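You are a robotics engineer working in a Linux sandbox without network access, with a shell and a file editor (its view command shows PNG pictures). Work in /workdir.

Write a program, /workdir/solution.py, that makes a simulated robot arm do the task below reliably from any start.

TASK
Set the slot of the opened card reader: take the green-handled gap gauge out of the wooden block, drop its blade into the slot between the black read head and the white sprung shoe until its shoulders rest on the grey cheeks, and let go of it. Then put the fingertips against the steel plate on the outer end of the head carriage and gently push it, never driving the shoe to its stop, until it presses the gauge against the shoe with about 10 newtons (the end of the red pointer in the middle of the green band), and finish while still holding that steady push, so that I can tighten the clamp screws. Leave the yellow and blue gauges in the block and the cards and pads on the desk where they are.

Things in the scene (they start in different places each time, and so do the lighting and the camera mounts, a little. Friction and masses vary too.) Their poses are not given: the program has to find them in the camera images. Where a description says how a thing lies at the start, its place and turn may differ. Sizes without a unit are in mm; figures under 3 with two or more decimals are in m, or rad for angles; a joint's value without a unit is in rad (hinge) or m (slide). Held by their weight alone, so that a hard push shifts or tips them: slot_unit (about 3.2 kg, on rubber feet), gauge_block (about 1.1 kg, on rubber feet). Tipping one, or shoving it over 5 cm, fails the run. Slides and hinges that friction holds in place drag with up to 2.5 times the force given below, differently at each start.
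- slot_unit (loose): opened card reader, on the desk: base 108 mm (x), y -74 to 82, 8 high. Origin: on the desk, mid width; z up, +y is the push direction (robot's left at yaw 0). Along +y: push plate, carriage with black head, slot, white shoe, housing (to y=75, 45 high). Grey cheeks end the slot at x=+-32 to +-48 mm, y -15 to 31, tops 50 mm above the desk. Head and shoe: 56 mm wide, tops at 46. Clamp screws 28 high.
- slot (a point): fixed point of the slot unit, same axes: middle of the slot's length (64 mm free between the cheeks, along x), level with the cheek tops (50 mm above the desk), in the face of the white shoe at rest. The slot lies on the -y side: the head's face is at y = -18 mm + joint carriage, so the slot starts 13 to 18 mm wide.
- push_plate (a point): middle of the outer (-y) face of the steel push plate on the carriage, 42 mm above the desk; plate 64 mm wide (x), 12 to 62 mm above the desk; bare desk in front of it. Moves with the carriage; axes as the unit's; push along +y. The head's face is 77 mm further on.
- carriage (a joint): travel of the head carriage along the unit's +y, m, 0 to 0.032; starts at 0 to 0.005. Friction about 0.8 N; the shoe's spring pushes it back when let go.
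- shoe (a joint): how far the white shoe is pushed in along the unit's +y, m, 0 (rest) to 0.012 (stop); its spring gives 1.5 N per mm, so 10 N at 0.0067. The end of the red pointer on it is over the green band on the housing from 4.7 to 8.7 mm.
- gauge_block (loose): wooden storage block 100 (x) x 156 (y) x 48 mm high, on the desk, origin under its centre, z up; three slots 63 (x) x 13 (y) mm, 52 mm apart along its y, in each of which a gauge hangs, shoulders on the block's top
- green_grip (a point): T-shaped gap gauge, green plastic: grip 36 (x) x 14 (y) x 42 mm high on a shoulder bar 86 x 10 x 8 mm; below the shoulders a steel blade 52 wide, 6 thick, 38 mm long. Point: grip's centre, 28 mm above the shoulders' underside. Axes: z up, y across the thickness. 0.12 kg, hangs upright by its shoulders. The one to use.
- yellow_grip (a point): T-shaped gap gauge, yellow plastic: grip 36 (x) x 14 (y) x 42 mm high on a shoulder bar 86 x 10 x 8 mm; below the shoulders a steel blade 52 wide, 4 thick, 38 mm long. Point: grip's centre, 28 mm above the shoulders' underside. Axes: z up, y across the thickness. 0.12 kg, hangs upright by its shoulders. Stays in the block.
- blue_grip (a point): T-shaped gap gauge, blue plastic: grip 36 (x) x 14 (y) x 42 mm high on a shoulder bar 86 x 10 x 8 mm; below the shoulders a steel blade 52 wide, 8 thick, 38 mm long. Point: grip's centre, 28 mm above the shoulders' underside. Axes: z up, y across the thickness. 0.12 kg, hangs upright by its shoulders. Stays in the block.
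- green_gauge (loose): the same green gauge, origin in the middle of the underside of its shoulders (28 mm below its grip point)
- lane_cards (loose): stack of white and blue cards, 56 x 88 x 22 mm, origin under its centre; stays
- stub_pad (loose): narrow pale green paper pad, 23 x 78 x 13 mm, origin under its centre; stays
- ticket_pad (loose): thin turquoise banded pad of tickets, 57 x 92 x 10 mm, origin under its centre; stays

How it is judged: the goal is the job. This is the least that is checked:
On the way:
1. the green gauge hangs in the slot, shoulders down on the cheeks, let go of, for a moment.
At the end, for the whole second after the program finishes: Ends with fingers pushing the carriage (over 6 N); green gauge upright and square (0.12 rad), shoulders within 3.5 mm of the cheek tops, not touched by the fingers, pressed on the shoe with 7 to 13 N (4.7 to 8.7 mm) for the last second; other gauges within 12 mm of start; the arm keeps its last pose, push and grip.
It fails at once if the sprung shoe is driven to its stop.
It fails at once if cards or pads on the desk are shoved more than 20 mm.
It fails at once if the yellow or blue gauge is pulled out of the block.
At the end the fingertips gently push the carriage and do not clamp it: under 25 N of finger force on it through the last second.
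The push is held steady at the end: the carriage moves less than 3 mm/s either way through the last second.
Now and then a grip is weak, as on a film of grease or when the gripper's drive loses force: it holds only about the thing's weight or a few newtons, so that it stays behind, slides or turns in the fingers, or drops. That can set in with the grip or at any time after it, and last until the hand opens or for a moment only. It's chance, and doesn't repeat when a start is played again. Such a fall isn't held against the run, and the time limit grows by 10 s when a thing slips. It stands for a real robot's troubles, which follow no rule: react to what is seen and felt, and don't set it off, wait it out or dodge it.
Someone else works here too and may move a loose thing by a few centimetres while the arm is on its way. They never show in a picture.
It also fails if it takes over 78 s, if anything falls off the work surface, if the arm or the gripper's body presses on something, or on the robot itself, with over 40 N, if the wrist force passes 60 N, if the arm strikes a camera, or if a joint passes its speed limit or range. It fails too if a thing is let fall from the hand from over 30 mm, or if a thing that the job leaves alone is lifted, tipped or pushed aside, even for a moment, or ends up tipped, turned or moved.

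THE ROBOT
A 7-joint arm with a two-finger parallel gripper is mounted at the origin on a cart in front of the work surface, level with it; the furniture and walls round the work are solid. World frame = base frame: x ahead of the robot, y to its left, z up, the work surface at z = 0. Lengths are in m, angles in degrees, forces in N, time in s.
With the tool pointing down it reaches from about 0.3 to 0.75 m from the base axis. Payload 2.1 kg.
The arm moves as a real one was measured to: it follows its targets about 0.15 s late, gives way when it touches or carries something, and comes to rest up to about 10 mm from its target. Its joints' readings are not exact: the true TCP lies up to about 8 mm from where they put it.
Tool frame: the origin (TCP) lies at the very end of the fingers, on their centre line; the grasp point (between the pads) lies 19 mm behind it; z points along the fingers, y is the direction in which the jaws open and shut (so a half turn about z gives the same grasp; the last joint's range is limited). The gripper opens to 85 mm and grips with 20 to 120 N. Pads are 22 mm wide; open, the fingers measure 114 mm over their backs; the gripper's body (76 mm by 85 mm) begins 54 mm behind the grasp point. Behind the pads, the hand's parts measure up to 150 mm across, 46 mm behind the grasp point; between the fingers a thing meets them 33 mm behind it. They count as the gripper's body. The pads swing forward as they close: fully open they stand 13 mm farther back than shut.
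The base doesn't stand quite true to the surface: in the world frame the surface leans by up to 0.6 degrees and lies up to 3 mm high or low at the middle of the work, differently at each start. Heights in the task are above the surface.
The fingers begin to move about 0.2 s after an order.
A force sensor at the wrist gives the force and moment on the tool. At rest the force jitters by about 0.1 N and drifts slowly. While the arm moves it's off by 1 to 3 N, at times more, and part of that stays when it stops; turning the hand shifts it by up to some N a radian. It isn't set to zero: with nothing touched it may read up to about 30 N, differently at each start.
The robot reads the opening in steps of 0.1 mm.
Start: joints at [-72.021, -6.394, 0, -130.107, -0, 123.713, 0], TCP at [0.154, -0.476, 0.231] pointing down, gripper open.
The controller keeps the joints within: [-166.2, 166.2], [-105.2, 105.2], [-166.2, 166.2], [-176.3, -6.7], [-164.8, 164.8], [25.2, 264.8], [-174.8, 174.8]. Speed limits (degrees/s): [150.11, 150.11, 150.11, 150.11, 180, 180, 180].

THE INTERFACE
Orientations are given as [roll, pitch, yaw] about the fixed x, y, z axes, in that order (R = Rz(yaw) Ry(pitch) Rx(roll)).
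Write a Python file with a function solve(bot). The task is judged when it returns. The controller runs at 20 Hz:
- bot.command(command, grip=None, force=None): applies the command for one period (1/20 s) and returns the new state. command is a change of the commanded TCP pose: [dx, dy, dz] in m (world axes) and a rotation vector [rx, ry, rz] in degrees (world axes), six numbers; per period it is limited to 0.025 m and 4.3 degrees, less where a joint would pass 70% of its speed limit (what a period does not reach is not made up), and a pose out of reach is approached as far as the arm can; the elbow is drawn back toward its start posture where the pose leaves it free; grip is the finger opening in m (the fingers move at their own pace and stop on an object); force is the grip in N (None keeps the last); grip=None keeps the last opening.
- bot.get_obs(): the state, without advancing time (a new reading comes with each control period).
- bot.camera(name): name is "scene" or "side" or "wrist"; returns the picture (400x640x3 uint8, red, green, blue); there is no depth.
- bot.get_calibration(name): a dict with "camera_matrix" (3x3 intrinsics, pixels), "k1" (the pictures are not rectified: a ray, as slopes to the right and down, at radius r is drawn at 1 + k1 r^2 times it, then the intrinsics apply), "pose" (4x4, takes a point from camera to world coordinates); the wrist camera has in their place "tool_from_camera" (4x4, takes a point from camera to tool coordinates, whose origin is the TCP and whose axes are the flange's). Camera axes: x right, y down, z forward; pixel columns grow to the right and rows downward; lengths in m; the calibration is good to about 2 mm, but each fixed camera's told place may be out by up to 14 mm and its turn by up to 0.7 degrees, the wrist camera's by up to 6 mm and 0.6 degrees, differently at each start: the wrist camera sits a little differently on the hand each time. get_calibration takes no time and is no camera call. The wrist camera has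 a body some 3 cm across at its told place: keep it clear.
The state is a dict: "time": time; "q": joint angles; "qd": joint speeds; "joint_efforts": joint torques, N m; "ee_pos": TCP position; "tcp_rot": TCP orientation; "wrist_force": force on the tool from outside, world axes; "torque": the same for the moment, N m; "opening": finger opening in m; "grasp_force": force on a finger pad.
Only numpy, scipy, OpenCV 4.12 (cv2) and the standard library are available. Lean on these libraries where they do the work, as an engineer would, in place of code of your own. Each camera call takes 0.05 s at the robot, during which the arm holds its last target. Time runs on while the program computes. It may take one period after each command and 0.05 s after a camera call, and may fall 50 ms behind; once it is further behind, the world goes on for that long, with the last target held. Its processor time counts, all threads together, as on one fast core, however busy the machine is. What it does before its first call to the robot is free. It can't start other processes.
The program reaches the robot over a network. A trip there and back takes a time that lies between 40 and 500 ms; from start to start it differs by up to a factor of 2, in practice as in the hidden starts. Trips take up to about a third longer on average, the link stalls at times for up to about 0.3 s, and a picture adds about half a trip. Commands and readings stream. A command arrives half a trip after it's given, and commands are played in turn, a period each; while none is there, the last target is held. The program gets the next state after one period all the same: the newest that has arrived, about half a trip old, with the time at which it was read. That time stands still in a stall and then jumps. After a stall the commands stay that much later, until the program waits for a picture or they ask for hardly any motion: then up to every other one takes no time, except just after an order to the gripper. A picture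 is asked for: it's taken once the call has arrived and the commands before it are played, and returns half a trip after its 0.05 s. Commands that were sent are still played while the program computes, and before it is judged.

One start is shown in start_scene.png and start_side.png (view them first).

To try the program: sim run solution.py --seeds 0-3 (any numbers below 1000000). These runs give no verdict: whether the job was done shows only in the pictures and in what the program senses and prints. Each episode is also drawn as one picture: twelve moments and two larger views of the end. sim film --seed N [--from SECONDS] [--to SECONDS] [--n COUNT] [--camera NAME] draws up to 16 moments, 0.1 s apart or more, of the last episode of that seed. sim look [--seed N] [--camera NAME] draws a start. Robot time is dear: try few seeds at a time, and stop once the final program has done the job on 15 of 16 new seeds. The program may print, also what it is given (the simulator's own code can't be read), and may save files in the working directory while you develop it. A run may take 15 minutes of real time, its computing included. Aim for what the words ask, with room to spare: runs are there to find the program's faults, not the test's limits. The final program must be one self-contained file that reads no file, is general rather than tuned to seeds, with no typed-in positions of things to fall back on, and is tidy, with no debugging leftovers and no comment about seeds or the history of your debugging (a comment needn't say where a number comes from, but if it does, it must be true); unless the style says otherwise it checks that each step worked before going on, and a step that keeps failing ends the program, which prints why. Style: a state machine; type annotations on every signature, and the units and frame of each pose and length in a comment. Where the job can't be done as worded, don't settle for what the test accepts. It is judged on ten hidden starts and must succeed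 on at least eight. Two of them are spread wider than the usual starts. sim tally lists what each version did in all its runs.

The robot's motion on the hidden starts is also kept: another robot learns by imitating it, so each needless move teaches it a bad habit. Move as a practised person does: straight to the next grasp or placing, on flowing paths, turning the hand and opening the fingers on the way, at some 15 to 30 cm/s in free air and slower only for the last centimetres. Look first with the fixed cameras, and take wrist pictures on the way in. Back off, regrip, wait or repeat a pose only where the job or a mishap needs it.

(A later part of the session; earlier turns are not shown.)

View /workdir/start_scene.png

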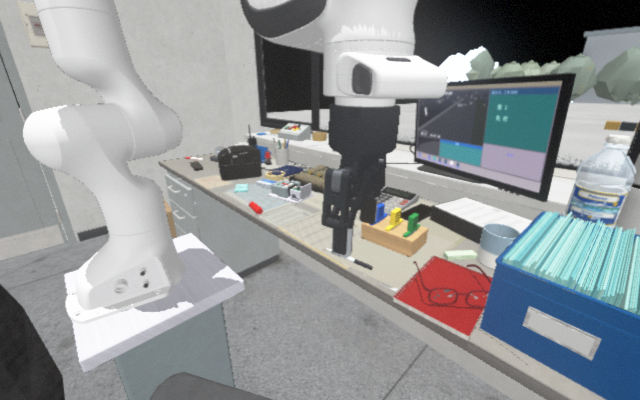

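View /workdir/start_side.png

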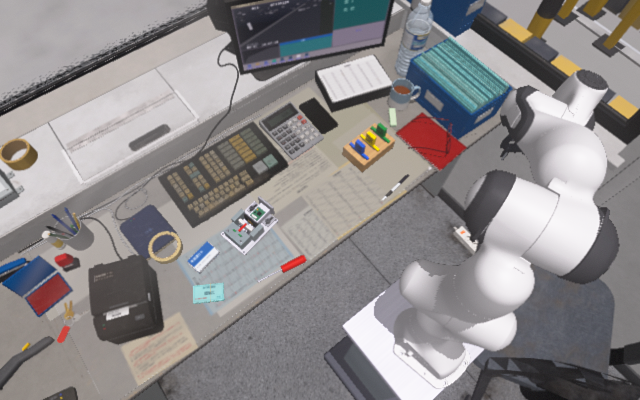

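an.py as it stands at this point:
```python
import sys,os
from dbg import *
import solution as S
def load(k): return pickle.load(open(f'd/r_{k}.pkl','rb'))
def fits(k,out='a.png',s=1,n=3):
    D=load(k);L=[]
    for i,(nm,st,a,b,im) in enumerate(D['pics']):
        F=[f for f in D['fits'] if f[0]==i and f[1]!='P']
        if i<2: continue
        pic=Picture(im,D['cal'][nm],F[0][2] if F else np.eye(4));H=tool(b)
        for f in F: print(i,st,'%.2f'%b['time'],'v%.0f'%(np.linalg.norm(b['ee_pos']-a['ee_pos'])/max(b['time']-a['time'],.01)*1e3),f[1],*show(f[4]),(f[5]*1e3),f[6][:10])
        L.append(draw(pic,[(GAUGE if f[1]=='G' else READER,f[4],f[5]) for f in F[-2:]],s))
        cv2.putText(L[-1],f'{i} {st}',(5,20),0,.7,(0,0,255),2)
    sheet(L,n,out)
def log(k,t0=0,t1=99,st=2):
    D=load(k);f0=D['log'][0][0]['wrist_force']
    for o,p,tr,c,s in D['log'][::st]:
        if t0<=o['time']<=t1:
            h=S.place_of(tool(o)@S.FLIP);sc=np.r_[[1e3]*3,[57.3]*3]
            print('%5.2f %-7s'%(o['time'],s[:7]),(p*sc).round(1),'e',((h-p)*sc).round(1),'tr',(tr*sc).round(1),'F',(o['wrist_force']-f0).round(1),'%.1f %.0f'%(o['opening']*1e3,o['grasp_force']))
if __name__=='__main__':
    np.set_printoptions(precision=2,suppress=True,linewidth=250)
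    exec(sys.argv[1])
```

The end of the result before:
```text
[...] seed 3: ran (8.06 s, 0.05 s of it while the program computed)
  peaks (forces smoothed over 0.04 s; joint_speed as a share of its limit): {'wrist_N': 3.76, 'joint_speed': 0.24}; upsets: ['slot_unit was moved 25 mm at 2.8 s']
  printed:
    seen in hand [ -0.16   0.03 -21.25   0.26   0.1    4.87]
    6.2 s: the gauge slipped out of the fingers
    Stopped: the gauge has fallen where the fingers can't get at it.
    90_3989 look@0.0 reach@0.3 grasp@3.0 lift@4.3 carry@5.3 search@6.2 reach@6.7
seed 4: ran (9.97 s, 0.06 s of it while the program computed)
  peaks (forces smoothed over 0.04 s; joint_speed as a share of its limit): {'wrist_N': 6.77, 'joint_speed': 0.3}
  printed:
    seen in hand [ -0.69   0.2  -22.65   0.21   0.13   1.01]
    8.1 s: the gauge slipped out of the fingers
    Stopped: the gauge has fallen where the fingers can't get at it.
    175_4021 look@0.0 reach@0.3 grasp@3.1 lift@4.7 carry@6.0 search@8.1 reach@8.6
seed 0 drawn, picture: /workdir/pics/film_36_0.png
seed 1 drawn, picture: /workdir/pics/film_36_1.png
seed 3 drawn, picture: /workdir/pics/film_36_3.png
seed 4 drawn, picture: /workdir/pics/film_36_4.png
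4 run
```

```bash
cd /workdir; python3 an.py "
L=[]
for k in ('39_3904','90_3989','175_4021','318_4021'):
    D=load(k);F=[f for f in D['fits'] if D['pics'][f[0]][1]=='search' and f[1]=='G' and f[6][0]>.6];f=F[0]
    print(k,*show(f[4]),f[6]);L.append(draw(Picture(D['pics'][f[0]][4],D['cal']['wrist'],f[2]),[(GAUGE,f[4],f[5])],1))
sheet(L,2,'a.png')
for o,p,tr,c,s in D['log'][::14]:
    if o['time']>9:print('%.1f'%o['time'],s,(p*np.r_[[1e3]*3,[57.3]*3]).round(),(tr*np.r_[[1e3]*3,[57.3]*3]).round(),o['q'].round())
"
```

View /workdir/a.png

View /workdir/pics/film_36_1.png

```text
39_3904 [427.08  80.07   9.25] [  87.49   -0.19 -170.73] [0.94 0.   0.   0.  ]
Traceback (most recent call last):
  File "/workdir/an.py", line 23, in <module>
    exec(sys.argv[1])
    ~~~~^^^^^^^^^^^^^
  File "<string>", line 4, in <module>
IndexError: list index out of range
```

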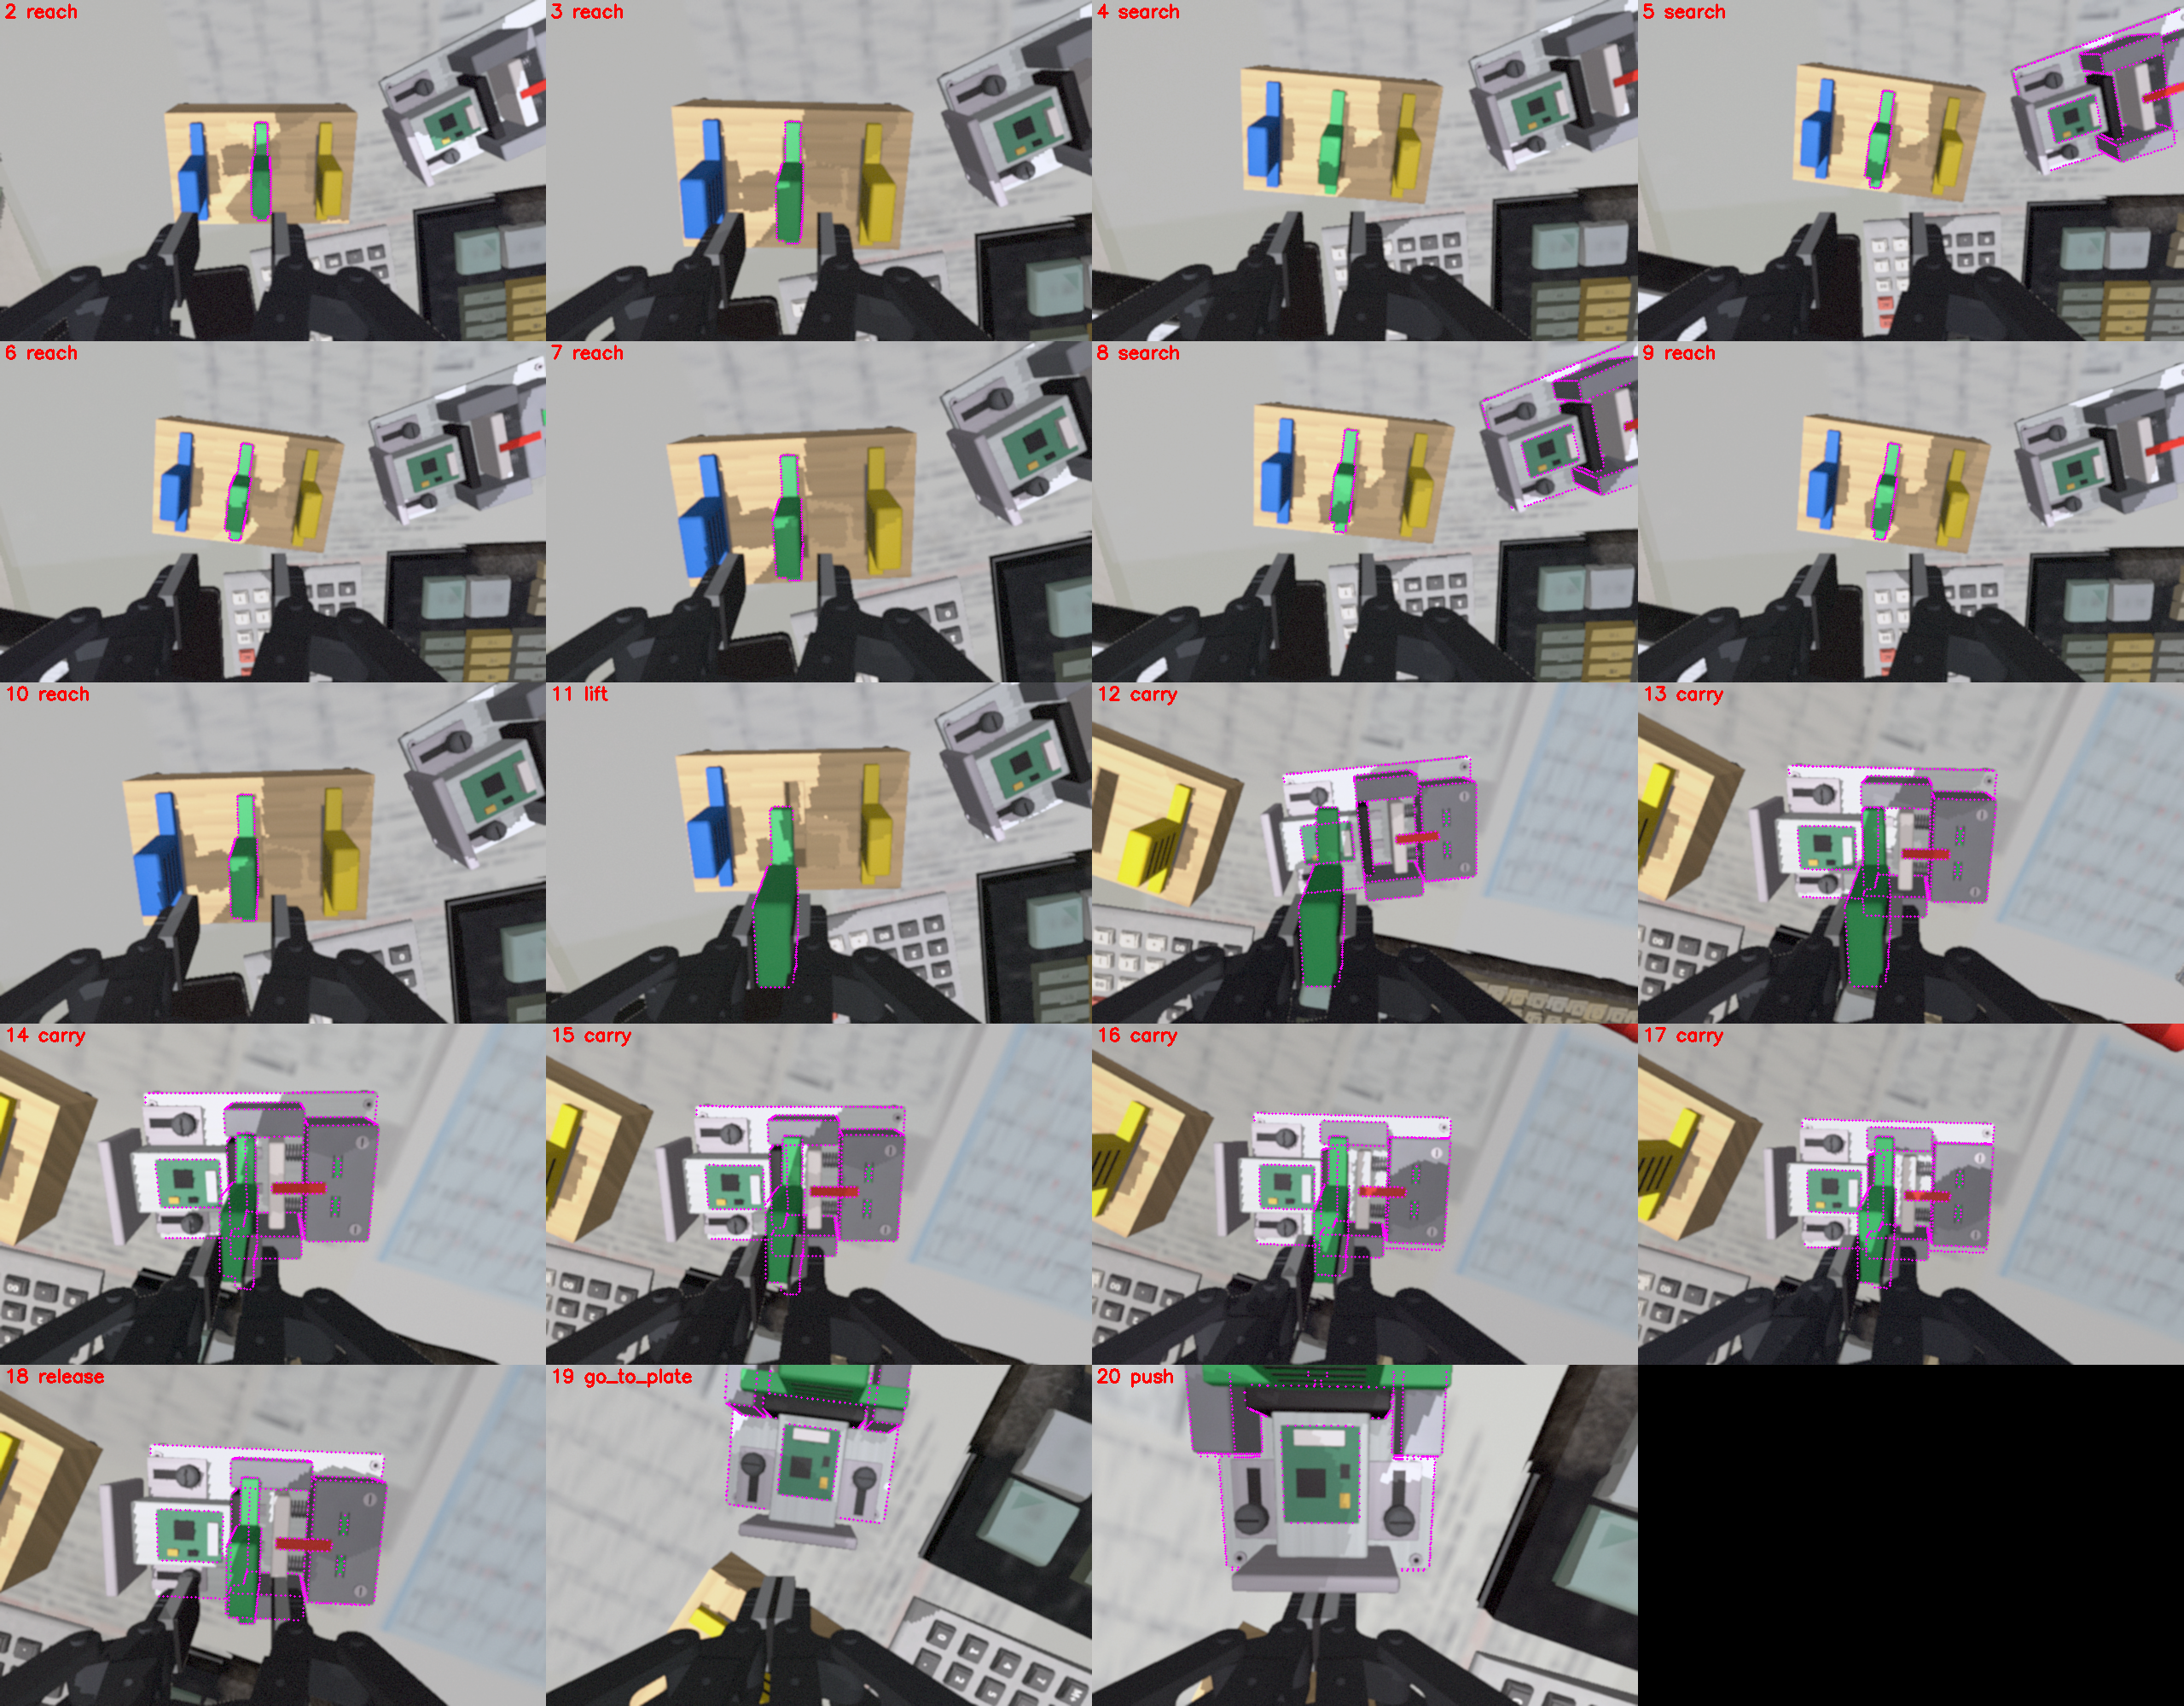

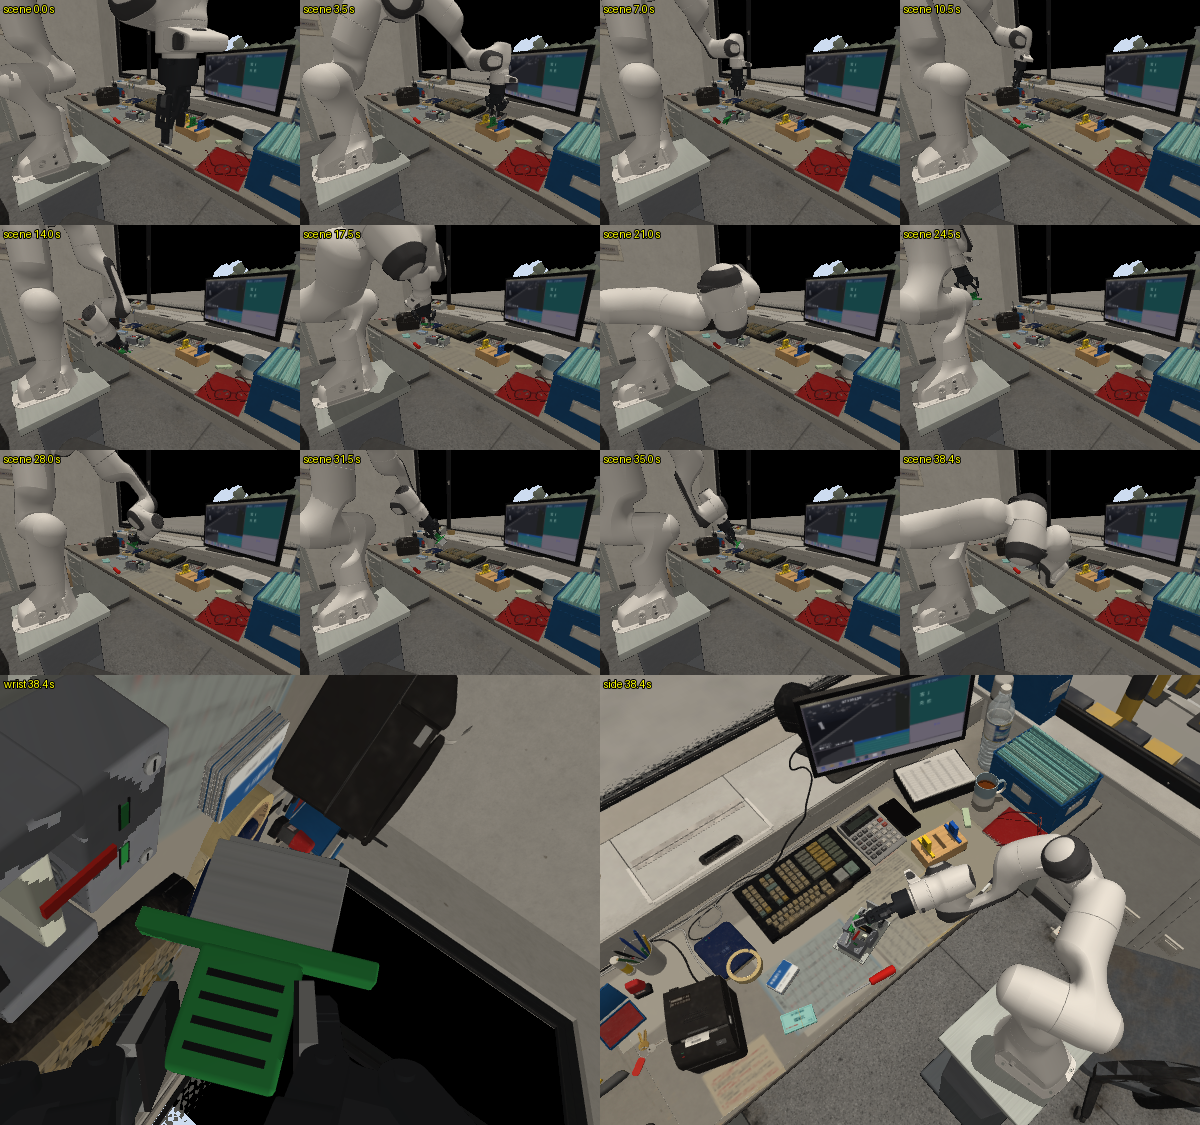

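```bash
cd /workdir; python3 an.py "
D=load('318_4021')
for o,p,tr,c,s in D['log'][::8]:
    if 8<o['time']<24:print('%.1f'%o['time'],s,(p*np.r_[[1e3]*3,[57.3]*3]).round(),(tr*np.r_[[1e3]*3,[57.3]*3]).round(),o['q'].round(),o['qd'].round())
for k in ('90_3989','175_4021'):
    D=load(k);print([(show(f[4]),f[6]) for f in D['fits'][-3:]])
log('175_4021',4.6,6,2)
"
```

```text
8.2 search [543. 121. 240.   0.   0.   0.] [ 4.  4.  1.  1.  0. -2.] [  -2.    2.   13. -118.   -0.  121.   10.] [ 6. 11. -1.  6. -0. -3. 16.]
8.6 search [509. 213. 240.   0.   0.   0.] [ 3.  3.  2.  0.  0. -2.] [   4.    3.   14. -118.   -0.  121.   19.] [20. -1.  8.  0. -0. -1. 27.]
8.9 search [485. 279. 240.   0.   0.   0.] [ 0.  2.  3. -0. -0. -2.] [  12.    3.   17. -118.   -0.  120.   29.] [16. -0.  3.  0. -0. -0. 19.]
9.5 reach [478. 271. 237.   0.   1.  -6.] [ 3. -0.  3. -0. -0. -1.] [  14.    3.   16. -118.   -0.  120.   32.] [ 2.  0. -5.  0.  0. -1. 10.]
9.9 reach [457. 243. 228.   1.   6. -25.] [-2.  2.  4. -0. -0. -1.] [  15.    3.   13. -119.    1.  120.   41.] [  0.  -5.  -9. -10.  15.  -0.  28.]
10.3 reach [427. 202. 213.   1.  13. -52.] [-7.  4.  7.  0.  0. -1.] [  15.   -3.    8. -127.    9.  120.   54.] [ -1. -19. -14. -27.  25.  -0.  37.]
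10.7 reach [393. 155. 193.   2.  20. -83.] [-7.  4.  6.  1. -1. -1.] [  13.  -12.    3. -141.   21.  125.   67.] [ -6. -28. -12. -46.  34.  30.  31.]
11.1 reach [ 359.  110.  170.    3.   28. -113.] [-6.  2.  8.  1. -2. -2.] [  11.  -25.   -1. -161.   36.  140.   79.] [ -2. -36.  -5. -50.  39.  42.  28.]
11.5 reach [ 332.   73.  144.    4.   34. -137.] [-3. -2. 10.  1. -2. -2.] [   3.  -38.   10. -175.   60.  149.   83.] [-76. -34.  93.  -5.  78. -37. -14.]
11.9 reach [ 316.   51.  116.    4.   37. -152.] [ -1. -16.   7.  -1.  -4.  -3.] [ -32.  -59.   46. -176.   87.  125.   80.] [-22. -14.  33. -11.  28.  27.  -0.]
12.4 reach [ 319.   49.   81.    3.   38. -154.] [-57. -43. -13.   1.  -1. -15.] [   4.  -40.   15. -176.   91.  161.   73.] [ 54.  20. -54.  -0.   2.  44. -15.]
12.9 grasp [ 341.   53.   41.    1.   39. -153.] [-112.  -72.  -54.   -0.    3.  -25.] [   8.  -26.    5. -176.  127.  165.   37.] [-32.  36.   8.  -0.  37. -24. -47.]
13.3 grasp [ 355.   60.   31.    2.   40. -153.] [-117.  -83.  -93.   -0.    5.  -29.] [  -0.  -15.   10. -173.  145.  157.   19.] [-21.  37.  12.  12.  57. -17. -60.]
13.8 grasp [ 371.   67.   10.    2.   40. -153.] [-120.  -86. -103.    0.    6.  -31.] [  -4.   -3.   11. -168.  153.  153.    8.] [ -1.  22.   0.  13.  12.  -7. -14.]
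14.2 grasp [ 372.   67.    8.    2.   40. -153.] [-115.  -84. -114.    0.    6.  -31.] [  -4.    5.   10. -164.  158.  151.    3.] [-0. 14. -3.  6.  3. -4. -7.]
14.6 grasp [ 372.   67.    8.    2.   40. -153.] [-114.  -86. -115.    0.    6.  -32.] [  -4.    5.   10. -164.  158.  150.    3.] [ 3.  0. -3.  0.  0. -0. -0.]
14.9 lift [ 372.   67.   12.    2.   40. -153.] [-113.  -88. -115.    0.    6.  -32.] [  -2.    5.    8. -164.  158.  150.    3.] [ 4.  0. -4. -0.  0. -0.  0.]
15.3 lift [ 372.   67.   59.    2.   40. -153.] [-112.  -87. -114.    0.    5.  -32.] [  -1.    3.    7. -164.  156.  154.    5.] [  2. -20.   0.   0. -14.  22.  20.]
15.8 lift [ 376.   69.  128.    2.   40. -153.] [-114.  -81. -114.    1.    4.  -31.] [   3.   -9.    7. -164.  148.  164.   19.] [ 20. -40.  -0.  -6. -38.  31.  56.]
16.1 lift [ 384.   71.  170.    2.   40. -153.] [-119.  -78. -110.    2.    4.  -31.] [  18.  -25.    0. -167.  130.  176.   42.] [ 44. -31. -32.  -6. -38.  26.  44.]
16.7 carry [ 392.   74.  170.    2.   39. -148.] [-115.  -79. -108.    1.    5.  -31.] [  33.  -30.  -14. -168.  117.  182.   53.] [ 44.   0. -50.   3. -48.  15.  23.]
17.1 carry [ 401.   77.  170.    2.   35. -136.] [-115.  -72. -109.    1.    6.  -30.] [  66.  -38.  -48. -162.  107.  199.   48.] [ 80. -45. -83.  27.  12.  52. -70.]
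17.5 carry [ 409.   79.  170.    2.   29. -118.] [-119.  -64. -114.   -0.    7.  -30.] [  89.  -59.  -71. -148.  116.  220.   14.] [ 45. -48. -34.  43.  23.  53. -79.]
17.9 carry [417.  82. 170.   2.  21. -95.] [-118.  -67. -113.   -5.    6.  -30.] [ 107.  -71.  -79. -129.  122.  241.  -13.] [ 46. -15. -14.  47.   8.  52. -56.]
18.3 carry [426.  85. 170.   1.  12. -68.] [-117.  -74. -111.   -7.   -0.  -32.] [ 124.  -73.  -84. -113.  124.  259.  -34.] [ 37.   1. -16.  33.   7.  29. -60.]
18.7 carry [434.  87. 170.   1.   3. -39.] [-110.  -86. -101.   -6.   -9.  -35.] [ 138.  -64.  -96. -103.  129.  264.  -61.] [ 32.  42. -32.  14.   5.   3. -61.]
19.1 carry [443.  90. 170.   1.  -7. -10.] [-107.  -92. -104.    2.  -14.  -36.] [ 145.  -52. -102. -105.  125.  263.  -79.] [  1.  12.  -0. -29. -28.  -9. -35.]
19.5 carry [452.  93. 170.   1. -17.  19.] [-108.  -88. -106.   15.  -11.  -35.] [ 140.  -48.  -96. -121.  112.  254.  -91.] [-39.  15.  36. -48. -31. -32. -29.]
19.9 carry [462.  96. 170.   1. -26.  46.] [-109.  -82. -108.   23.   -2.  -31.] [ 118.  -43.  -81. -141.   98.  236. -104.] [-59.  -0.  30. -45. -36. -53. -41.]
20.3 carry [472. 100. 170.   0. -34.  70.] [-110.  -71. -102.   27.   12.  -26.] [  99.  -47.  -74. -149.   94.  216. -133.] [-24. -32.   0.   8.  22. -21. -96.]
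20.7 carry [483. 103. 170.   0. -40.  89.] [-112.  -59. -105.   27.   26.  -21.] [  98.  -70.  -75. -141.  100.  226. -169.] [ 23. -73.  13.   9. -26.  77. -43.]
21.1 carry [494. 107. 170.   0. -44. 102.] [-101.  -72. -125.   29.   41.  -14.] [ 109.  -96.  -75. -141.   96.  235. -172.] [ 10. -56. -15.   0.   6. -11.  -6.]
21.5 carry [506. 110. 170.   0. -46. 107.] [ -45. -186. -145.   18.   41.    1.] [ 112. -104.  -68. -141.   99.  239. -174.] [18. -0. 20. -4.  0. 17. -0.]
22.0 carry [521. 115. 149.   0. -46. 107.] [  43. -338. -157.   10.   38.   32.] [ 121. -104.  -64. -147.   98.  242. -174.] [ 20.   0.  32. -14.   0.   9.  -0.]
22.5 search [523. 120. 125.   0. -46. 106.] [ 211. -504. -225.    3.   42.   50.] [ 135. -104.  -53. -146.  102.  255. -174.] [11. -0.  0. 10.  4. 12. -0.]
22.9 search [486. 150. 130.   0. -38.  93.] [ 236. -520. -321.    3.   49.   54.] [ 133. -104.  -70. -145.   94.  256. -174.] [-11.   0. -80. -15. -61. -20.   0.]
23.3 search [424. 199. 153.   0. -25.  71.] [ 250. -526. -291.    4.   50.   55.] [ 144.  -93.  -71. -154.   87.  255. -151.] [67. 70. 25.  1. 16.  7. 84.]
23.7 search [361. 250. 183.   0. -11.  48.] [ 268. -529. -259.    5.   48.   53.] [ 166.  -62.  -74. -144.  105.  251. -138.] [ -1.  80. -20.  32.  76. -47. -40.]
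[((array([ 535.73, -245.13,  129.37]), array([-0.45,  0.37,  7.11])), array([0.98, 0.  , 0.  , 0.  ])), ((array([ 615.2 , -281.28,    9.51]), array([84.92,  0.66, 40.37])), array([0.6, 0. , 0. , 0. ])), ((array([483.73,  18.89,  -1.45]), array([-0.61, -0.86,  2.75])), array([0.84, 1.  , 0.95, 0.72]))]
[((array([ 619.44, -367.45,  146.54]), array([0.06, 0.13, 1.09])), array([0.98, 0.  , 0.  , 0.  ])), ((array([500.24,  95.97,  11.3 ]), array([  86.29,    0.11, -155.75])), array([0.96, 0.  , 0.  , 0.  ])), ((array([526.45, 228.36,   5.09]), array([ -0.5 ,  -0.64, -17.06])), array([0.81, 1.  , 0.89, 0.85]))]
 4.65 grasp   [ 620.4 -375.6   79.1    0.     0.     1.1] e [ 0.8 -0.3 -0.2 -0.1 -0.1 -0.6] tr [ 1.2  0.9 -0.4  0.2 -0.3 -0.7] F [1.1 3.3 0.6] 13.8 17
 4.75 lift    [ 620.4 -375.6   82.8    0.     0.     1.1] e [ 1.1 -0.1 -3.9 -0.1 -0.1 -0.7] tr [ 1.1  1.  -0.4  0.2 -0.3 -0.6] F [0.7 0.1 2.6] 13.2 52
 4.85 lift    [ 620.4 -375.6   92.2    0.     0.     1.1] e [  1.1  -0.1 -13.4  -0.1  -0.1  -0.7] tr [ 0.9  1.  -0.4  0.2 -0.3 -0.5] F [-0.2  0.7  3.7] 13.2 52
 4.95 lift    [ 620.4 -375.6  104.8    0.     0.     1.1] e [  1.1  -0.1 -26.   -0.1  -0.1  -0.8] tr [ 0.8  1.  -0.4  0.2 -0.3 -0.4] F [-1.   1.1  4.5] 13.2 52
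 5.05 lift    [ 620.4 -375.6  118.     0.     0.     1.1] e [  1.2  -0.1 -39.1  -0.1  -0.1  -0.8] tr [ 0.7  1.  -0.3  0.2 -0.3 -0.3] F [-0.5  0.8  3.1] 13.2 52
 5.15 lift    [ 620.3 -375.2  130.8    0.     0.     1.1] e [  1.3  -0.5 -51.6  -0.1  -0.1  -0.8] tr [ 0.5  1.  -0.3  0.2 -0.2 -0.2] F [ 1.3  0.  -1.7] 13.2 52
 5.25 lift    [ 619.8 -372.5  147.7    0.     0.     1.1] e [  1.7  -3.6 -65.4  -0.1  -0.1  -0.8] tr [ 0.4  0.9 -0.2  0.2 -0.2 -0.1] F [ 1.6 -0.3 -3.3] 13.2 52
 5.35 lift    [ 619.1 -368.3  163.1    0.     0.     1.1] e [  3.1  -8.6 -70.2  -0.2  -0.2  -0.8] tr [ 0.4  0.4  0.   0.3 -0.2 -0. ] F [ 0.5 -0.6 -3. ] 13.2 52
 5.45 lift    [ 618.3 -363.8  169.8    0.     0.     1.1] e [  4.4 -13.6 -60.8  -0.2  -0.3  -0.7] tr [ 0.3 -0.4  1.4  0.3 -0.2  0.1] F [ 0.9 -0.8 -2.3] 13.2 52
```

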